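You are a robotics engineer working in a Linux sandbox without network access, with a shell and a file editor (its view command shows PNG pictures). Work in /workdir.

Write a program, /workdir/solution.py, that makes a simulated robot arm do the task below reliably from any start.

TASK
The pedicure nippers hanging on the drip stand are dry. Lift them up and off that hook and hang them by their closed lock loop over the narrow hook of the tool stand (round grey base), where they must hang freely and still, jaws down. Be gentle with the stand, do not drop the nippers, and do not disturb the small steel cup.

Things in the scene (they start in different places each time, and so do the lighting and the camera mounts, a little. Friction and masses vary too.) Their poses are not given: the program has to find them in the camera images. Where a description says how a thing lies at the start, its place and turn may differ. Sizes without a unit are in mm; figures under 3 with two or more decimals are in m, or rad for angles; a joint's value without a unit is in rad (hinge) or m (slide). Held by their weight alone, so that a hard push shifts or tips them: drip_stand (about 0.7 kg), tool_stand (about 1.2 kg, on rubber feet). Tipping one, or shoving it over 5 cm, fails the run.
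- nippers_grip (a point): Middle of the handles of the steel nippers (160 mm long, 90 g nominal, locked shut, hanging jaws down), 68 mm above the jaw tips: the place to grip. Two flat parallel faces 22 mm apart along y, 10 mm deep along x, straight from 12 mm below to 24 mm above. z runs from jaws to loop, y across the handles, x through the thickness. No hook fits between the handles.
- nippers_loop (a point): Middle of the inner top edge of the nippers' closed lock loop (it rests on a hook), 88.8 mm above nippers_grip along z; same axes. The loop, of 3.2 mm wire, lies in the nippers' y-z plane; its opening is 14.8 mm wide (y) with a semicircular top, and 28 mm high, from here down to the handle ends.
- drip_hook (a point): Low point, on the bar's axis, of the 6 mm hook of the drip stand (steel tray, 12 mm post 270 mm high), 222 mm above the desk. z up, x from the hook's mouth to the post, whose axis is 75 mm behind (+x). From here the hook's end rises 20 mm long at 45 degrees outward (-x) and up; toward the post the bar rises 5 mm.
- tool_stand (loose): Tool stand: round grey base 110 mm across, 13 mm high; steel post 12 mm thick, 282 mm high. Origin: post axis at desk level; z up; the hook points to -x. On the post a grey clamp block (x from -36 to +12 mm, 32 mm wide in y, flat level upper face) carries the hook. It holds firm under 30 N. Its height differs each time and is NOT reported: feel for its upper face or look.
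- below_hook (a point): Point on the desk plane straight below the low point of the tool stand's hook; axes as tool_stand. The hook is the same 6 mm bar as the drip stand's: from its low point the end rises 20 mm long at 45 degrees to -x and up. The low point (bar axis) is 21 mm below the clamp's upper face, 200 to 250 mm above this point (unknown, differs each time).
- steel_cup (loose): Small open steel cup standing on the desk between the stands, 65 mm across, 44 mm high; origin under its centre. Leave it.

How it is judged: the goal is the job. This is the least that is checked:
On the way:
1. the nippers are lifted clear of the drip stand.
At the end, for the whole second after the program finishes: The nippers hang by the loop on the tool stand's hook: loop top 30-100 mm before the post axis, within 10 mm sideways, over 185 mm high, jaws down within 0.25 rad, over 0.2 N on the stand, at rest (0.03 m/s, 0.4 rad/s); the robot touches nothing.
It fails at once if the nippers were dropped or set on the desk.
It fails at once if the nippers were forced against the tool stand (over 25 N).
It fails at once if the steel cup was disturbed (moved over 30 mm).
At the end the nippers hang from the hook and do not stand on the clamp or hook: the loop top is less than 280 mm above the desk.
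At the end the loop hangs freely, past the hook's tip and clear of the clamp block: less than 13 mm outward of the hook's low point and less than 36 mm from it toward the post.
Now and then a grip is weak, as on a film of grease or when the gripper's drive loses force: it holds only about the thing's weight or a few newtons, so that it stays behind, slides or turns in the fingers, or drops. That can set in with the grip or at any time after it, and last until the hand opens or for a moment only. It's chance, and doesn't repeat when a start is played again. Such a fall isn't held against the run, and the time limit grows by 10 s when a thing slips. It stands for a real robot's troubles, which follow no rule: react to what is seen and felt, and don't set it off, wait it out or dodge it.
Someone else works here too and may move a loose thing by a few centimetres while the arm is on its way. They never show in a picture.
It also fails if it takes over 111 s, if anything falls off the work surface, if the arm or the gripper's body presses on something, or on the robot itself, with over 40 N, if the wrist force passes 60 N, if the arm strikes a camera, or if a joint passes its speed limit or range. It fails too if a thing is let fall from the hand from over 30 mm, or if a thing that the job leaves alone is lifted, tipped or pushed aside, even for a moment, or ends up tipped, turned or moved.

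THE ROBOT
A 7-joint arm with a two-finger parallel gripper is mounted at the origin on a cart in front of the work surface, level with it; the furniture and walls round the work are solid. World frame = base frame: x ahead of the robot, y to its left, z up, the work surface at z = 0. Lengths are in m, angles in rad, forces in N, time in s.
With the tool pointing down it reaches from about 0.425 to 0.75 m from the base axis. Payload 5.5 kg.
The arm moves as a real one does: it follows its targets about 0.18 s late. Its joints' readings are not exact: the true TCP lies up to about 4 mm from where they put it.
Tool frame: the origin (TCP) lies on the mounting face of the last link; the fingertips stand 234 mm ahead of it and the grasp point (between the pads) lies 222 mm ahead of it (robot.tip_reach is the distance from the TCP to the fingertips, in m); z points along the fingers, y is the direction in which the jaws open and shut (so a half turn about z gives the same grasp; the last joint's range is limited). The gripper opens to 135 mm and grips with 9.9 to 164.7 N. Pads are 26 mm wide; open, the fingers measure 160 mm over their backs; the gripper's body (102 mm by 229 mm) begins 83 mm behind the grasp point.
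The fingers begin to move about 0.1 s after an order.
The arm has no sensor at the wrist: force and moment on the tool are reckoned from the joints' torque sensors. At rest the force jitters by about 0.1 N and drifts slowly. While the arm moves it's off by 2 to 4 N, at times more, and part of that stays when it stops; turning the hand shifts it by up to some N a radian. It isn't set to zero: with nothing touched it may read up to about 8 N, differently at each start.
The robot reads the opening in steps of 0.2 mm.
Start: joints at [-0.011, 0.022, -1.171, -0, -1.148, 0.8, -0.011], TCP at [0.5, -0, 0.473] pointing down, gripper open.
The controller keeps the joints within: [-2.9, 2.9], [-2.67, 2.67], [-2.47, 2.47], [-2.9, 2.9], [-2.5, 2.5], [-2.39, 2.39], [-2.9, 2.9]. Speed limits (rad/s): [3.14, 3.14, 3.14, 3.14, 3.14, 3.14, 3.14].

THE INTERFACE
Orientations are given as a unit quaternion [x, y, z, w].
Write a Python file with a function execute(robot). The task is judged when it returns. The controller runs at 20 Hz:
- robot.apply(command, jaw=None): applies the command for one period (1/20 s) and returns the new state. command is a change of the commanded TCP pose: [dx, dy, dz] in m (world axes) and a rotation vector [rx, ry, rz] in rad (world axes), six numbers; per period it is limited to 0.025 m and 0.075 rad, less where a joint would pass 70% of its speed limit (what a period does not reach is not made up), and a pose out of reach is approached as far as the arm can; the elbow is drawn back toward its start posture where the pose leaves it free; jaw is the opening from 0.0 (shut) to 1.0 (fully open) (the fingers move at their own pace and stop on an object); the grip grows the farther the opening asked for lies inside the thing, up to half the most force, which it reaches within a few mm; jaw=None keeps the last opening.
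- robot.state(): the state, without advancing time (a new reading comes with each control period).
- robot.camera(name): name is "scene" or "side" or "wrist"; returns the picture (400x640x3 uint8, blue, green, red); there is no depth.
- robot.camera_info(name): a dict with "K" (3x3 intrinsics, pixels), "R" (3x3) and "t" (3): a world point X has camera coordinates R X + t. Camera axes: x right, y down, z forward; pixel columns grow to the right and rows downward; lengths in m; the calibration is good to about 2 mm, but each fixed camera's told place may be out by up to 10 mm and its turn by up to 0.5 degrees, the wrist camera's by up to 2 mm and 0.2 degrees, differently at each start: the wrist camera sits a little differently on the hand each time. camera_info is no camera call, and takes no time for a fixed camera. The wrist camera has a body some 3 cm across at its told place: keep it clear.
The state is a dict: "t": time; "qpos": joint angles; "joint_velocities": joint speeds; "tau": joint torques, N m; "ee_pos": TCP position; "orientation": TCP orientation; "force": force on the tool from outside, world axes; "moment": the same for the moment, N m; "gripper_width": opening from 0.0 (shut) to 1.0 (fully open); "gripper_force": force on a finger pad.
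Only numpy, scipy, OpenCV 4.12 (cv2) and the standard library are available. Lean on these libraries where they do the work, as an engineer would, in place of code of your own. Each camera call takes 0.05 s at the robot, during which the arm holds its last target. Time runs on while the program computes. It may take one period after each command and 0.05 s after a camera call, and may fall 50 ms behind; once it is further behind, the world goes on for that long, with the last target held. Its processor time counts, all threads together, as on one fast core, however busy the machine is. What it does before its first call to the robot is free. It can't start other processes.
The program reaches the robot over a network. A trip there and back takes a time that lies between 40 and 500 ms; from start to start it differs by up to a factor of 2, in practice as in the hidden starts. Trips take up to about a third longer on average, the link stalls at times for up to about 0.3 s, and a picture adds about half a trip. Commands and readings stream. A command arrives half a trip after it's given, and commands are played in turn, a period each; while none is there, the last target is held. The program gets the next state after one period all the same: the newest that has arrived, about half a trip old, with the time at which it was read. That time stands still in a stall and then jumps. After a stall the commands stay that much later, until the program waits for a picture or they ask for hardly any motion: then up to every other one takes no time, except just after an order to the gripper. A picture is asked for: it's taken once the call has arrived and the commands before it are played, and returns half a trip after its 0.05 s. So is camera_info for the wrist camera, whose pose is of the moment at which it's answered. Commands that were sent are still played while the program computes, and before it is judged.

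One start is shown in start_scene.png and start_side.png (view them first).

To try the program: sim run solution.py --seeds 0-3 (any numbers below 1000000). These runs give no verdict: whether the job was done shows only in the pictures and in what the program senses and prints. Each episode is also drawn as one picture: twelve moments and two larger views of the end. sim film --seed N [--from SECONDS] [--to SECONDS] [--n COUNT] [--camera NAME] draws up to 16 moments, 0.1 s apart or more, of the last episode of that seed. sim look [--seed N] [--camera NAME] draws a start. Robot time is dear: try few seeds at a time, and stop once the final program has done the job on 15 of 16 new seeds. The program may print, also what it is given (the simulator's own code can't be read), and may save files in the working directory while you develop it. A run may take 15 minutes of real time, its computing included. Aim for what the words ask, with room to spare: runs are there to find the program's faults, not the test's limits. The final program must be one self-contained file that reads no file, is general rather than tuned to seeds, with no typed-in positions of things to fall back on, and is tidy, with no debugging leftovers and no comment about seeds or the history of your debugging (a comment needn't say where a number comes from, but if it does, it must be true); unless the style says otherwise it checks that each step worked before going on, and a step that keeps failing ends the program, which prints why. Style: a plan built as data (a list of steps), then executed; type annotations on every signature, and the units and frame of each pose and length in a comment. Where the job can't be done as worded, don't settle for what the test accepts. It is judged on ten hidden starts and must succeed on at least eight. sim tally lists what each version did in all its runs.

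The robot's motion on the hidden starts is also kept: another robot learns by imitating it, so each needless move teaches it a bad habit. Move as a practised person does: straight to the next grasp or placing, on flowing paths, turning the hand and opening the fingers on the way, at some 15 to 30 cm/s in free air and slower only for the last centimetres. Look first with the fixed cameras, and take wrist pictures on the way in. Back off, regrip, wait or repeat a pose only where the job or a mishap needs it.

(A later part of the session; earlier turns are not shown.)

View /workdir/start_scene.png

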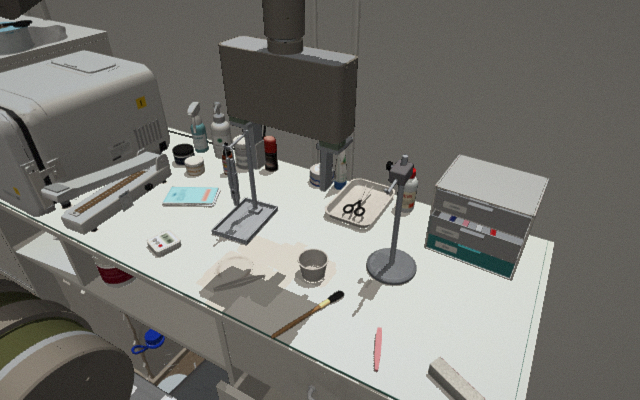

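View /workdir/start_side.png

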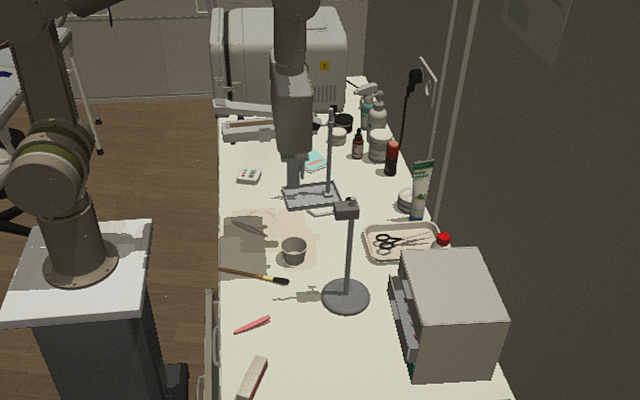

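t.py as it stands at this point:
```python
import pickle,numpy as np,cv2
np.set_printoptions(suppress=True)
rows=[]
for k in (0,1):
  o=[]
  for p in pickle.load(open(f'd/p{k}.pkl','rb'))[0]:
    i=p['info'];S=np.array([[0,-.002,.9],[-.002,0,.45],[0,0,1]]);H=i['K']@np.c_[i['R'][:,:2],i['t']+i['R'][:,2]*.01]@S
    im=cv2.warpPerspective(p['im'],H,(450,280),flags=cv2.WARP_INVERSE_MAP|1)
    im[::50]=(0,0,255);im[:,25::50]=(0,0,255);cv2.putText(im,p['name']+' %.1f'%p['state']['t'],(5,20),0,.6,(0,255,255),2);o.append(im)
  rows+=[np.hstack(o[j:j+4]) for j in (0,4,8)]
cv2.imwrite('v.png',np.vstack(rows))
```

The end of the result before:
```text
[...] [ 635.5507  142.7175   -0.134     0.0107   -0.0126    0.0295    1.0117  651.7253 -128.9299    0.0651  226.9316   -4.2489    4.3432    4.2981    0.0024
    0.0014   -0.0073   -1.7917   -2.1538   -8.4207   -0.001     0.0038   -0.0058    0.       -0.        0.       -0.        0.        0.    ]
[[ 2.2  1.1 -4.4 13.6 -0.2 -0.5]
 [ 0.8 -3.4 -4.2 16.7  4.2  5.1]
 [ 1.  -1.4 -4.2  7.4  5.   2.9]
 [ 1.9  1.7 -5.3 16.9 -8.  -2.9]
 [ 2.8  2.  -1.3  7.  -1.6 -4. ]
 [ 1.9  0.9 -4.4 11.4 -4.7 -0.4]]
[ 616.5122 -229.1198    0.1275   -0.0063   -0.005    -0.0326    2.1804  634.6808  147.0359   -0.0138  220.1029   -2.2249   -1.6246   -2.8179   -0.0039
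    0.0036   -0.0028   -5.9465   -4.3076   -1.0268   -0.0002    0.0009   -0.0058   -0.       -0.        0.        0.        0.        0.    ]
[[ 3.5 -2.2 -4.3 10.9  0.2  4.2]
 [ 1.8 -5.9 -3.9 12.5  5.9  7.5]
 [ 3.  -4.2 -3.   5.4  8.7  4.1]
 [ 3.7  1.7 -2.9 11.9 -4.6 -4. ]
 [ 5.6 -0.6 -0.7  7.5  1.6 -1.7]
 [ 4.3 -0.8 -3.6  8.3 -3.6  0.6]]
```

```bash
cd /workdir; cat > part1.py <<'E'
"""Move the pedicure nippers from the drip stand's hook to the tool stand's hook.

The stands and the nippers are found by fitting the outlines of simple solid
models to the edges in the pictures.  One Gaussian estimate holds their poses
together with the errors of the cameras and of the arm.  The job itself is the
list PLAN at the end of the file.

Units are m, rad, s and N; a length written "n * MM" and the solid models are in
mm.  A Pose is a 4x4 matrix, in the world frame unless its comment says otherwise.
Frames:
  world    the robot's base: x ahead, y left, z up, the desk at z = 0
  hand     the tool's axes, with the origin at the grasp point
  stand    origin on the post's axis at desk level, z up, the hook along -x
  hook     a stand's axes, with the origin on the bar's axis at its low point
  nippers  origin at the grip, z from the jaws to the loop, y across the handles
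"""
from __future__ import annotations

from collections import Counter
from typing import Any, Callable, NamedTuple, Sequence

import cv2
import numpy as np
from scipy import ndimage
from scipy.spatial.transform import Rotation

cv2.setNumThreads(1)

Array = np.ndarray
Pose = np.ndarray
Vector = Sequence[float] | np.ndarray
MM = 1e-3

# ---------------------------------------------------------------- the robot
PERIOD = 0.05                # s
GRASP_REACH = 222 * MM       # TCP to grasp point, along tool z
FULL_OPENING = 135 * MM      # between the pads, along hand y
# Joint axes, and the offset (m) from each joint to the next, in the frame of each link.
JOINT_AXES = np.array([(0, 0, 1), (0, 1, 0), (0, -1, 0), (0, 0, 1), (0, -1, 0), (0, 1, 0), (0, 0, 1)], float)
LINKS = MM * np.array([(0, 0, 278.6), (0, 0, 313.8), (0, 21.3, 0), (0, -15.6, 424.6),
                       (0, 0, 136.7), (0, 0, 0), (0, 0, 181 + GRASP_REACH / MM)])

# ---------------------------------------------------------------- the things
HOOK_REACH = 75 * MM         # post axis to the hook's low point, along stand -x
HOOK_END = 14.1 * MM         # run (hook -x) and rise (hook z) of the hook's end
DRIP_HOOK_HEIGHT = 222 * MM  # low point, world z
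TOOL_HOOK_HEIGHTS = np.arange(194, 257, 2) * MM  # low points to try, world z
LOOP_TOP = 88.8 * MM         # inner top edge of the loop, nippers z
LOOP_SEAT = MM * np.array([1.5, 0, 3.2])  # where that edge rests, hook frame
HANDLE_WIDTH = 22 * MM       # nippers y
STAND_YAWS = np.linspace(-0.6, 0.6, 11)   # rad about world z: the hooks face the robot
WORK_AREA = ((0.44, 0.76), (-0.36, 0.36))  # m, world x and y: the desk within reach


# ================================================================ geometry
def pose(position: Vector = (0, 0, 0), turn: Vector = (0, 0, 0)) -> Pose:
    """Pose from a position (m) and a rotation vector (rad), both in the parent frame."""
    result = np.eye(4)
    result[:3, :3] = cv2.Rodrigues(np.array(turn, float))[0]
    result[:3, 3] = position
    return result


def inverse(frame: Pose) -> Pose:
    return np.linalg.inv(frame)


def transform(frame: Pose, points: Vector) -> Array:
    """Points (m) given in a frame, expressed in that frame's parent."""
    return np.asarray(points) @ frame[:3, :3].T + frame[:3, 3]


def turn_between(start: Pose, end: Pose) -> Array:
    """Rotation vector (rad, parent frame) that turns one pose into the other."""
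    return Rotation.from_matrix(end[:3, :3] @ start[:3, :3].T).as_rotvec()


def distance(a: Pose, b: Pose) -> float:
    """Distance (m) between the origins of two poses."""
    return float(np.linalg.norm(a[:3, 3] - b[:3, 3]))


def arm_jacobian(joints: Array) -> Array:
    """Motion of the grasp point (m and rad, world axes) per rad of each joint."""
    frame, origins, axes = np.eye(4), [], []
    for axis, link, angle in zip(JOINT_AXES, LINKS, joints):
        origins.append(frame[:3, 3])
        axes.append(frame[:3, :3] @ axis)
        frame = frame @ pose(turn=axis * angle) @ pose(link)
    return np.hstack([np.cross(axes, frame[:3, 3] - np.array(origins)), axes]).T


# ================================================================ solid models
# A solid is a list of convex parts, each given by its vertices in mm in the
# solid's own frame.  Seen from the robot's side, later parts hide earlier ones.
def box(x: Vector, y: Vector, z: Vector) -> Array:
    return np.array([(a, b, c) for a in x for b in y for c in z], float)


def ring(centre: Vector, axis: Vector, radius: float, count: int = 12) -> Array:
    across = np.linalg.svd(np.array([axis], float))[2][1:]
    angles = np.linspace(0, 2 * np.pi, count, endpoint=False)
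    return np.asarray(centre) + radius * np.c_[np.cos(angles), np.sin(angles)] @ across


def rod(start: Vector, end: Vector, radius: float, count: int = 16) -> Array:
    return np.vstack([ring(centre, np.subtract(end, start), radius, count) for centre in (start, end)])


def capsule(start: Vector, end: Vector, radius: float) -> Array:
    cap = radius * np.subtract(end, start) / np.linalg.norm(np.subtract(end, start))
    return np.vstack([rod(start - cap * np.sin(a), end + cap * np.sin(a), radius * np.cos(a), 12)
                      for a in (0, 0.6, 1.2)])


def nippers_solid() -> list[Array]:
    # Tapered pieces of one half, between sections (half depth, inner y, outer y, z).
    pieces = [((2, 1, 5.2, -68), (3, 2, 7.7, -48)), ((4, 0.5, 9.3, -48), (4, 0.5, 9.3, -26)),
              ((4, 0.5, 9.3, -26), (5, 2.5, 11, -12)), ((5, 2.5, 11, -12), (5, 2.5, 11, 24)),
              ((4, 2.5, 9.5, 24), (4, 2, 8.3, 60.8))]
    wire = [(9, 60.8), (9, 81.4), (6.4, 87.8), (0, 90.4)]  # (y, z) along half of the loop
    parts = []
    for side in (1, -1):
        parts += [np.vstack([box((-x, x), (side * inner, side * outer), (z,)) for x, inner, outer, z in piece])
                  for piece in pieces]
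        parts += [rod((0, side * a[0], a[1]), (0, side * b[0], b[1]), 1.6, 8) for a, b in zip(wire, wire[1:])]
    return parts + [ring((-6, 0, -26), (1, 0, 0), 3.7)]  # the black pivot screw


class Solid(NamedTuple):
    frame: str          # name of the frame that carries it
    parts: list[Array]  # mm, in that frame


HOOK_TIP = capsule((0, 0, 0), (-HOOK_END / MM, 0, HOOK_END / MM), 3)
SOLIDS = {
    "drip stand": Solid("drip stand", [box((-120, 30), (-50, 50), (0, 13.5)), rod((0, 0, 12), (0, 0, 219), 6),
                                       rod((0, 0, 219), (0, 0, 235), 9), rod((0, 0, 235), (0, 0, 270), 6)]),
    "drip hook": Solid("drip hook", [capsule((66, 0, 4.5), (0, 0, 0), 3), HOOK_TIP]),
    "tool stand": Solid("tool stand", [np.vstack([rod((0, 0, 1), (0, 0, 8.3), 55, 48),
                                                  ring((0, 0, 13), (0, 0, 1), 49.5, 48)]),
                                       rod((0, 0, 13), (0, 0, 282), 6)]),
    "tool hook": Solid("tool hook", [rod((75, 24.3, 9), (75, 32.3, 9), 8.5), box((39, 87), (-16, 16), (-3.3, 21)),
                                     capsule((37, 0, 5), (0, 0, 0), 3), HOOK_TIP]),
    "nippers": Solid("nippers", nippers_solid()),
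    "left finger": Solid("left pad", [box((-13, 13), (0, 12.5), (-62, 12))]),
    "right finger": Solid("right pad", [box((-13, 13), (-12.5, 0), (-62, 12))]),
}
FINGERS = ("left finger", "right finger")
GRIPPER_FACE = box((-33, 33), (-115, 115), (-110, -76))   # mm, hand frame: hides things from the wrist camera
GRIPPER_BODY = box((-40, 40), (-115, 115), (-215, -76))   # mm, hand frame: hides things from a fixed camera


# ================================================================ pictures
DIRECTIONS = 8        # edge directions told apart
UNSEEN_SCORE = 0.25   # edge score of a point that is hidden or outside the picture


class View:
    """One picture, with the camera's and the hand's reported poses at that moment."""

    def __init__(self, name: str, image: Array, intrinsics: Array, camera: Pose, hand: Pose,
                 opening: float) -> None:
        self.name = name
        self.intrinsics = intrinsics  # px
        self.camera = camera          # world frame; hand frame for the wrist camera
        self.hand = hand              # world frame
        self.opening = opening        # m, along hand y
        self.image = cv2.GaussianBlur(image.astype(np.float32), (0, 0), 0.6)
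        self.size = np.array(image.shape[1::-1])  # px: columns, rows
        self.edges = self._edge_maps()

    def _edge_maps(self) -> list[Array]:
        """Edge strength from 0 to 1 for each direction, so that faint edges count too."""
        grey = cv2.cvtColor(self.image, cv2.COLOR_BGR2GRAY)
        strength, angle = cv2.cartToPolar(cv2.Sobel(grey, -1, 1, 0) / 4, cv2.Sobel(grey, -1, 0, 1) / 4)
        strength = strength ** 2 / (cv2.dilate(strength, np.ones((3, 3))) ** 2 + 64)
        sector = (angle * (DIRECTIONS / np.pi)).astype(np.uint8) % DIRECTIONS
        return [strength * ((sector == d) | (sector == (d - 1) % DIRECTIONS)) for d in range(DIRECTIONS)]

    def nearest_edges(self, pixels: Array, normals: Array, reach: float) -> tuple[Array, Array]:
        """Offset (px) along each normal to the likeliest edge within reach (px), and its weight."""
        steps = np.arange(-reach - 1, reach + 1.01, 0.25)
        lines = pixels[:, None] + normals[:, None] * steps[:, None]
        along = (normals[:, ::-1] * (-1, 1))[:, None]
        colours = sum(cv2.remap(self.image, (lines + a * along).astype(np.float32), None, cv2.INTER_CUBIC)
                      for a in (-0.6, 0.6)) / 2
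        slope = np.linalg.norm(colours[:, 4:] - colours[:, :-4], axis=2)
        peaks = slope[:, 1:-1] * ((slope[:, 1:-1] >= slope[:, 2:]) & (slope[:, 1:-1] > slope[:, :-2]))
        weights, steps = peaks ** 2 / (peaks ** 2 + 64), steps[3:-3]
        best = np.argmax(weights * np.sqrt(peaks) * np.exp(-2 * (steps / reach) ** 2), axis=1)
        return steps[best], weights[np.arange(len(best)), best]


class Outline(NamedTuple):
    """Sample points on the visible outline of a solid."""
    points: Array   # m, in the solid's frame
    normals: Array  # unit vectors in the picture, pointing outward

    def thinned(self, count: int) -> Outline:
        stride = max(1, len(self.points) // count)
        return Outline(self.points[::stride], self.normals[::stride])


class EdgeScore:
    """Scores many placings of an outline against a picture, forgiving errors of `slack` px."""

    def __init__(self, view: View, hidden: Array, slack: int) -> None:
        self.size = view.size
        window = (2 * slack + 1,) * 2
        self.maps = np.array([cv2.blur(cv2.dilate(edge, np.ones(window)), window) for edge in view.edges])
        np.copyto(self.maps, UNSEEN_SCORE, where=hidden)

    def __call__(self, columns: Array, rows: Array, normals: Array) -> Array:
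        """Mean edge strength over the last axis of the pixel coordinates."""
        width, height = (int(n) for n in self.size)
        sector = np.rint(np.arctan2(normals[:, 1], normals[:, 0]) * DIRECTIONS / np.pi).astype(np.int32)
        index = (np.clip(rows + 0.5, 0, height - 1).astype(np.int32) + sector % DIRECTIONS * height) * width
        index += np.clip(columns + 0.5, 0, width - 1).astype(np.int32)
        return self.maps.take(index).sum(axis=-1) / max(len(normals), 1)


# ================================================================ the estimate
def spread(shift: float | Vector, turn: float | Vector) -> Array:
    """Standard deviations of a pose's six numbers, from a shift (mm) and a turn (rad)."""
    return np.r_[np.broadcast_to(shift, 3) * MM, np.broadcast_to(turn, 3)]


# What is estimated, with its standard deviation before a picture is fitted.
UNKNOWNS = {
    "drip stand": np.array([8 * MM, 8 * MM, 0.07]),   # world x, y (m) and yaw
    "tool stand": np.array([8 * MM, 8 * MM]),         # world x, y (m)
    "tool hook": np.array([0.06, 4 * MM]),            # yaw, and world z (m) of the low point
    "nippers": spread(1, 0.02),                       # offset from their expected pose, nippers axes
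    "hand": spread(2.5, 0.007),                       # offset from the reported pose, hand frame
    "scene": np.r_[spread(6, 0.005), 0.005],          # the same, camera frame, and relative focal error
    "side": np.r_[spread(6, 0.005), 0.005],
    "wrist": np.r_[spread(1.5, 0.004), 0.008],
}
_ENDS = np.cumsum([len(s) for s in UNKNOWNS.values()])
SLOTS = {name: slice(end - len(s), end) for (name, s), end in zip(UNKNOWNS.items(), _ENDS)}
ARM_ERROR_RANGE = 0.4  # m of travel (world) over which the arm's error becomes another one


class Estimate:
    """Where the things are, and how far the cameras and the arm are off."""

    def __init__(self) -> None:
        self.mean = np.zeros(_ENDS[-1])
        self.covariance = np.diag(np.concatenate(list(UNKNOWNS.values())) ** 2)
        self.holder = "drip hook"   # frame that carries the nippers
        self.held = np.eye(4)       # their expected pose in that frame
        self.hand = np.eye(4)       # reported hand pose (world) for which the arm's error holds
        self.random = np.random.default_rng(0)

    # ---- bookkeeping
    def reset(self, name: str, value: float | Vector, deviation: Array | None = None) -> None:
        """Start one unknown afresh."""
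        slot = SLOTS[name]
        self.mean[slot] = value
        self.covariance[slot, :] = self.covariance[:, slot] = 0
        self.covariance[slot, slot] = np.diag((UNKNOWNS[name] if deviation is None else deviation) ** 2)

    def attach_nippers(self, holder: str, held: Pose, deviation: Array, pivot: float = 0.0) -> None:
        """Expect the nippers at `held` in the holder's frame, turning about `pivot` (m, nippers z)."""
        self.holder, self.held = holder, held
        self.reset("nippers", 0, deviation)
        lever, slot = np.eye(6), SLOTS["nippers"]
        lever[0, 4], lever[1, 3] = -pivot, pivot
        self.covariance[slot, slot] = lever @ self.covariance[slot, slot] @ lever.T

    def hang_nippers(self, hook: str) -> None:
        """Expect the nippers to hang from the low point of a hook."""
        self.attach_nippers(hook, pose(LOOP_SEAT - (0, 0, LOOP_TOP)),
                            spread((1.5, 0.5, 0.5), (0.015, 0.015, 0.08)), LOOP_TOP)

    def hand_moved(self, hand: Pose) -> None:
        """Let what is known of the arm's error fade with the distance travelled."""
        kept, slot = np.exp(-(distance(hand, self.hand) / ARM_ERROR_RANGE) ** 2), SLOTS["hand"]
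        self.mean[slot] *= kept
        self.covariance[slot, :] *= kept
        self.covariance[:, slot] *= kept
        self.covariance[slot, slot] += np.diag((1 - kept ** 2) * UNKNOWNS["hand"] ** 2)
        self.hand = hand

    def frame(self, name: str, view: View | None = None, values: Array | None = None) -> Pose:
        """World pose of a named frame, at the moment of a picture or else of the latest one."""
        values = self.mean if values is None else values
        if name == "drip stand":
            x, y, yaw = values[SLOTS[name]]
            return pose((x, y, 0), (0, 0, yaw))
        if name == "drip hook":
            return self.frame("drip stand", view, values) @ pose((-HOOK_REACH, 0, DRIP_HOOK_HEIGHT))
        if name == "tool stand":
            return pose((*values[SLOTS[name]], 0))
        if name == "tool hook":
            yaw, height = values[SLOTS[name]]
            return pose((*values[SLOTS["tool stand"]], height), (0, 0, yaw)) @ pose((-HOOK_REACH, 0, 0))
        if name == "hand":
            return (view or self).hand @ pose(*values[SLOTS[name]].reshape(2, 3))
        if name == "nippers":
            return self.frame(self.holder, view, values) @ self.held @ pose(*values[SLOTS[name]].reshape(2, 3))
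        if name == "world":
            return np.eye(4)
        side = {"left pad": 0.5, "right pad": -0.5}[name]
        return self.frame("hand", view, values) @ pose((0, side * view.opening, 0))

    def command_for(self, hand: Pose) -> Pose:
        """The pose to ask of the arm so that the hand truly gets to `hand` (both world)."""
        return hand @ inverse(pose(*self.mean[SLOTS["hand"]].reshape(2, 3)))

    # ---- drawing the models
    def camera_matrix(self, view: View, values: Array | None = None) -> Array:
        """3x4 projection from the world (m) to pixels."""
        values = self.mean if values is None else values
        error = values[SLOTS[view.name]]
        camera = view.camera @ pose(error[:3], error[3:6])
        if view.name == "wrist":
            camera = self.frame("hand", view, values) @ camera
        return view.intrinsics * (1 + error[6], 1 + error[6], 1) @ inverse(camera)[:3]

    def hidden(self, view: View, solids: Sequence[str]) -> Array:
        """Mask of the picture's border and of what the gripper's body and the given solids hide."""
        camera, mask = self.camera_matrix(view), np.ones(view.size[::-1], np.uint8)
        mask[1:-1, 1:-1] = 0
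        body = Solid("hand", [GRIPPER_FACE if view.name == "wrist" else GRIPPER_BODY])
        for solid in [body] + [SOLIDS[name] for name in solids]:
            matrix = camera @ self.frame(solid.frame, view)
            for part in solid.parts:
                cv2.fillConvexPoly(mask, cv2.convexHull(np.rint(project(matrix, part * MM)).astype(np.int32)), 1)
        return cv2.dilate(mask, np.ones((7, 7))) > 0

    def outlines(self, view: View, solids: Sequence[str]) -> dict[str, Outline]:
        """Visible outlines of solids that are listed from the back to the front."""
        camera = self.camera_matrix(view)
        matrices = [camera @ self.frame(SOLIDS[name].frame, view) for name in solids]
        hidden = self.hidden(view, [name for name in FINGERS if name not in solids])
        return dict(zip(solids, trace([SOLIDS[name] for name in solids], matrices, hidden)))

    def pixels(self, view: View, outlines: dict[str, Outline], values: Array | None = None) -> Array:
        camera = self.camera_matrix(view, values)
        return np.vstack([project(camera @ self.frame(SOLIDS[name].frame, view, values), outline.points)
                          for name, outline in outlines.items()])

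    def linearise(self, view: View, outlines: dict[str, Outline]) -> tuple[Array, Array, Array]:
        """Pixels and normals of the outlines, and the pixels' derivatives by the unknowns."""
        pixels, step = self.pixels(view, outlines), 1e-6
        slopes = np.zeros((*pixels.shape, len(self.mean)))
        for name in SLOTS.keys() - ({"scene", "side", "wrist"} - {view.name}):
            for index in range(SLOTS[name].start, SLOTS[name].stop):
                values = self.mean.copy()
                values[index] += step
                slopes[..., index] = (self.pixels(view, outlines, values) - pixels) / step
        return pixels, np.vstack([outline.normals for outline in outlines.values()]), slopes

    # ---- fitting
    def scan(self, view: View, score: EdgeScore, solid: str, placed: Pose, shifts: Array) -> Array:
        """Edge scores of a solid at a pose, shifted by each of `shifts` (m, world axes)."""
        camera, middle = self.camera_matrix(view), shifts.mean(axis=0)
        matrix = camera @ pose(middle) @ placed
        outline = trace([SOLIDS[solid]], [matrix], np.zeros(view.size[::-1], bool))[0].thinned(90)
        moves = (camera[:, :3] @ (shifts - middle).T).astype(np.float32)
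        u, v, depth = transform(matrix, outline.points).T.astype(np.float32, order="C")[:, None] + moves[..., None]
        return score(u / depth, v / depth, outline.normals)

    def align(self, view: View, solids: Sequence[str]) -> None:
        """Bring the outlines to within a pixel or two by a cross-entropy search."""
        outlines = {name: outline.thinned(70) for name, outline in self.outlines(view, solids).items()}
        pixels, normals, slopes = self.linearise(view, outlines)
        hidden = self.hidden(view, [name for name in FINGERS if name not in solids])
        root = np.linalg.cholesky(self.covariance)
        motion = slopes.reshape(-1, len(self.mean)) @ root
        modes = root @ np.linalg.eigh(motion.T @ motion)[1][:, -6:]  # the changes that show most
        moves = (slopes @ modes).transpose(1, 2, 0).astype(np.float32)
        centre, scatter = np.zeros(6), 1.5 * np.eye(6)
        for slack, counts in ((3, (2500, 600)), (1, (600, 400, 400))):
            score = EdgeScore(view, hidden, slack)
            for count in counts:
                trials = self.random.multivariate_normal(centre, scatter, count).astype(np.float32)
                columns, rows = pixels.T[:, None].astype(np.float32) + trials @ moves
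                merit = score(columns, rows, normals) - 0.002 * (trials ** 2).sum(axis=1)
                best = trials[np.argsort(merit)[-25:]]
                centre, scatter = best[-8:].mean(axis=0), 1.3 * np.cov(best.T)
        self.mean = self.mean + modes @ centre

    def fit(self, view: View, solids: Sequence[str], search: bool = True) -> dict[str, float]:
        """Fit solids to a picture; returns the share of each outline that lies on an edge."""
        solids = [*solids, *FINGERS] if view.name == "wrist" else solids
        prior, prior_information = self.mean.copy(), np.linalg.inv(self.covariance)
        if search:
            self.align(view, solids)
        for reaches in ((3, 3, 2), (2, 1.5, 1.5)):  # px
            outlines = self.outlines(view, solids)
            _, normals, slopes = self.linearise(view, outlines)
            if len(normals) == 0:
                return dict.fromkeys(solids, 0.0)
            slopes = np.einsum("pi,pik->pk", normals, slopes)
            for reach in reaches:
                offsets, strength = view.nearest_edges(self.pixels(view, outlines), normals, reach)
                weighted = slopes.T * (0.5 * strength / (1 + (3 * offsets / reach) ** 2))
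                information = prior_information + weighted @ slopes
                pull = weighted @ offsets + prior_information @ (prior - self.mean)
                self.mean = self.mean + np.linalg.solve(information, pull)
        covariance = np.linalg.inv(information)
        self.covariance = (covariance + covariance.T) / 2
        found = np.split((np.abs(offsets) <= 1) & (strength > 0.35),
                         np.cumsum([len(outline.points) for outline in outlines.values()]))
        return {name: float(hits.sum() / max(len(hits), 20)) for name, hits in zip(solids, found)}


def project(matrix: Array, points: Array) -> Array:
    """Pixels of points (m) under a 3x4 projection from their frame."""
    rays = transform(matrix, points)
    return rays[:, :2] / np.maximum(rays[:, 2:], 10 * MM)


def trace(solids: Sequence[Solid], matrices: Sequence[Array], hidden: Array) -> list[Outline]:
    """Sample the outline of every part each 2 px and keep the samples that nothing covers."""
    front = hidden * np.uint8(255)  # number of the foremost part at each pixel
    number, samples = 0, []
    for solid, matrix in zip(solids, matrices):
        rows = []
        for part in solid.parts:
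            number += 1
            pixels = project(matrix, part * MM)
            hull = cv2.convexHull(pixels.astype(np.float32), returnPoints=False)[:, 0]
            cv2.fillConvexPoly(front, np.rint(pixels[hull] * 16).astype(np.int32), number, shift=4)
            corners = np.c_[pixels, part * MM][np.r_[hull, hull[0]]]
            sides = np.diff(corners, axis=0)
            lengths = np.hypot(sides[:, 0], sides[:, 1])
            starts = np.r_[0, np.cumsum(lengths)]
            stations = np.arange(0.5, starts[-1], 2.0)
            side = np.searchsorted(starts, stations) - 1
            along = sides[side] / lengths[side, None]
            rows.append(np.column_stack([corners[side] + along * (stations - starts[side])[:, None],
                                         along[:, 1], -along[:, 0], np.full(len(side), number)]))
        samples.append(np.hsplit(np.vstack(rows), (2, 5, 7)))
    outlines = []
    for pixels, points, normals, numbers in samples:
        column, row = np.clip(np.rint(pixels + normals).astype(int), 0, np.array(front.shape[::-1]) - 1).T
        visible = front[row, column] <= numbers[:, 0]
        outlines.append(Outline(points[visible], normals[visible]))
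    return outlines


# ================================================================ searches
def find_on_desk(estimate: Estimate, views: Sequence[View], solid: str, postures: Sequence[Pose],
                 area: Sequence[Vector], step: float, covers: Sequence[str] = FINGERS) -> tuple[Array, int]:
    """Best world x, y (m) of a solid within an area (m, world x and y ranges), and its posture's index."""
    grid = np.stack(np.meshgrid(*[np.arange(*limits, step) for limits in area], [0.0], indexing="ij"), -1)[:, :, 0]
    strips = np.array_split(grid, int(np.ceil(np.ptp(area[1]) / 0.25)), axis=1)  # one outline serves a strip
    total = np.zeros((len(postures), *grid.shape[:2]))
    for view in views:
        score = EdgeScore(view, estimate.hidden(view, covers), 2)
        scores = np.array([np.hstack([estimate.scan(view, score, solid, posture, strip.reshape(-1, 3))
                                      .reshape(strip.shape[:2]) for strip in strips]) for posture in postures])
        total += ndimage.maximum_filter(scores, (1, 3, 3)) + 0.2 * scores  # the cameras disagree a little
    posture, i, j = np.unravel_index(np.argmax(total), total.shape)
    return grid[i, j, :2], int(posture)


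def find_drip_stand(estimate: Estimate, views: Sequence[View], area: Sequence[Vector], step: float) -> Array:
    """World x, y (m) and yaw (rad) of the drip stand."""
    postures = [pose(turn=(0, 0, yaw)) for yaw in STAND_YAWS]
    place, index = find_on_desk(estimate, views, "drip stand", postures, area, step)
    return np.r_[place, STAND_YAWS[index]]


def find_tool_hook(estimate: Estimate, views: Sequence[View], covers: Sequence[str] = FINGERS) -> Array:
    """Yaw (rad) and height (m, world z) of the hook on a tool stand whose post is known."""
    yaws = np.arange(STAND_YAWS[0], STAND_YAWS[-1], 0.03)
    shifts = np.outer(TOOL_HOOK_HEIGHTS, (0, 0, 1))
    hooks = [estimate.frame("tool stand") @ pose(turn=(0, 0, yaw)) @ pose((-HOOK_REACH, 0, 0)) for yaw in yaws]
    total = np.zeros((len(yaws), len(shifts)))
    for view in views:
        score = EdgeScore(view, estimate.hidden(view, covers), 1)
        total += [estimate.scan(view, score, "tool hook", hook, shifts) for hook in hooks]
    i, j = np.unravel_index(np.argmax(total), total.shape)
    return np.array([yaws[i], TOOL_HOOK_HEIGHTS[j]])


def around(frame: Pose, reach: float) -> Array:
    """World x and y ranges (m) within `reach` (m) of a frame's origin."""
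    return frame[:2, 3, None] + (-reach, reach)

E
cat > viz.py <<'E'
import numpy as np,cv2
def overlay(est,view,solids,z=3,crop=None):
    o=est.outlines(view,solids);p=est.pixels(view,o)
    im=cv2.resize(np.clip(view.image*(1.4 if view.name=='wrist' else 1),0,255).astype('u1'),None,fx=z,fy=z,interpolation=2)
    for q in p: cv2.circle(im,tuple(((q+.5)*z).astype(int).tolist()),0 if z<3 else 1,(0,0,255),-1)
    if crop: x,y,w,h=crop; im=im[y*z:(y+h)*z,x*z:(x+w)*z]
    return im[::-1,::-1].copy() if view.name=='wrist' else im
def sheet(o,n,f='v.png'):
    H=max(i.shape[0] for i in o);W=max(i.shape[1] for i in o)
    o=[cv2.copyMakeBorder(i,0,H-i.shape[0],0,W-i.shape[1],0) for i in o];o+=[o[0]*0]*(-len(o)%n)
    cv2.imwrite(f,np.vstack([np.hstack(o[i:i+n]) for i in range(0,len(o),n)]))
E
cat > t.py <<'E'
from part1 import *
from viz import *
import pickle,time
np.set_printoptions(suppress=True,precision=3,linewidth=170)
o=[]
for k in range(14):
    d=pickle.load(open(f'd/s{k}.pkl','rb'));s=d['state'];t0=time.process_time()
    H=pose(s['ee_pos'],Rotation.from_quat(s['orientation']).as_rotvec())@pose((0,0,.222))
    V=[View(c,d[c],d[c+'_info']['K'],inverse(pose(d[c+'_info']['t'],Rotation.from_matrix(d[c+'_info']['R']).as_rotvec())),H,.135) for c in ('scene','side')]
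    e=Estimate();e.hand_moved(H)
    a=find_drip_stand(e,V,WORK_AREA,.007);e.reset('drip stand',a);e.hang_nippers('drip hook')
    b=find_on_desk(e,V,'tool stand',[pose()],WORK_AREA,.006)[0];e.reset('tool stand',b);t1=time.process_time()
    order=['drip stand','drip hook','nippers'];order=order+['tool stand'] if a[1]>b[1] else ['tool stand']+order
    r=[e.fit(v,order) for v in V];t2=time.process_time();e.reset('tool hook',find_tool_hook(e,V))
    print(k,a,b,e.mean[:7],[np.array(list(x.values())).round(2) for x in r],np.diff([t0,t1,t2,time.process_time()]))
    o.append(np.hstack([overlay(e,V[0],order+['tool hook'],2,(190,90,290,250)),overlay(e,V[1],order+['tool hook'],2,(260,90,140,250))]))
sheet(o[:8],2);sheet(o[8:],2,'v0.png')
E
OMP_NUM_THREADS=1 python3 t.py
```

View /workdir/v.png

```text
0 [ 0.636  0.144 -0.12 ] [ 0.65  -0.132] [ 0.637  0.143 -0.146  0.652 -0.13   0.06   0.228] [array([0.96, 0.4 , 0.62, 0.9 ]), array([0.94, 0.76, 0.91, 0.93])] [0.127 0.081 0.04 ]
1 [ 0.622 -0.227  0.12 ] [0.638 0.144] [ 0.622 -0.229  0.134  0.641  0.149  0.     0.218] [array([1.  , 0.97, 1.  , 0.76]), array([0.94, 0.99, 0.86, 0.93])] [0.119 0.081 0.036]
2 [ 0.566  0.158 -0.12 ] [ 0.596 -0.132] [ 0.566  0.158 -0.118  0.597 -0.134 -0.09   0.236] [array([0.85, 0.94, 0.91, 0.91]), array([0.93, 0.05, 0.59, 0.98])] [0.109 0.079 0.036]
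3 [0.545 0.165 0.   ] [ 0.626 -0.198] [ 0.545  0.172 -0.055  0.626 -0.193  0.09   0.216] [array([0.97, 0.86, 0.91, 0.93]), array([0.93, 0.3 , 0.96, 0.94])] [0.131 0.079 0.039]
4 [ 0.594  0.172 -0.12 ] [ 0.566 -0.168] [ 0.594  0.173 -0.131  0.566 -0.17  -0.09   0.248] [array([0.94, 0.82, 0.88, 0.93]), array([0.91, 0.1 , 0.04, 0.89])] [0.112 0.075 0.037]
5 [ 0.587  0.228 -0.12 ] [ 0.626 -0.156] [ 0.585  0.23  -0.104  0.627 -0.156  0.03   0.248] [array([0.97, 0.91, 0.85, 0.95]), array([0.92, 0.1 , 0.11, 0.94])] [0.105 0.072 0.035]
6 [0.615 0.172 0.   ] [ 0.656 -0.138] [ 0.612  0.169 -0.04   0.653 -0.137 -0.03   0.212] [array([0.96, 0.8 , 0.93, 0.9 ]), array([0.98, 0.35, 0.1 , 0.95])] [0.105 0.076 0.036]
7 [ 0.601 -0.136 -0.12 ] [0.632 0.198] [ 0.605 -0.132 -0.083  0.634  0.201  0.09   0.24 ] [array([1.  , 0.98, 0.84, 0.83]), array([0.91, 0.99, 0.93, 0.95])] [0.106 0.08  0.037]
8 [0.615 0.2   0.12 ] [ 0.662 -0.18 ] [ 0.614  0.203  0.091  0.663 -0.179 -0.03   0.23 ] [array([0.99, 0.79, 0.89, 0.91]), array([0.99, 0.4 , 0.24, 0.92])] [0.104 0.076 0.039]
9 [ 0.629 -0.052  0.12 ] [0.65  0.228] [ 0.634 -0.051  0.087  0.648  0.226  0.09   0.234] [array([0.94, 0.98, 0.8 , 0.88]), array([0.91, 0.99, 0.97, 0.89])] [0.108 0.078 0.035]
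10 [ 0.615  0.172 -0.12 ] [ 0.578 -0.162] [ 0.617  0.174 -0.11   0.577 -0.164  0.12   0.238] [array([0.94, 0.85, 0.85, 0.89]), array([0.88, 0.35, 0.26, 0.9 ])] [0.098 0.072 0.036]
11 [ 0.58   0.123 -0.12 ] [ 0.584 -0.162] [ 0.581  0.127 -0.145  0.586 -0.163 -0.12   0.226] [array([0.89, 0.8 , 0.84, 0.9 ]), array([0.81, 0.05, 0.16, 0.9 ])] [0.103 0.077 0.035]
12 [ 0.587 -0.241 -0.12 ] [0.578 0.15 ] [ 0.592 -0.238 -0.094  0.583  0.158 -0.12   0.248] [array([1.  , 0.95, 0.94, 0.86]), array([0.97, 0.98, 0.96, 0.94])] [0.102 0.083 0.037]
13 [ 0.629 -0.199  0.12 ] [0.644 0.126] [ 0.631 -0.194  0.145  0.645  0.127  0.12   0.21 ] [array([0.92, 0.98, 0.97, 0.78]), array([0.95, 0.99, 0.98, 0.88])] [0.109 0.08  0.035]
```

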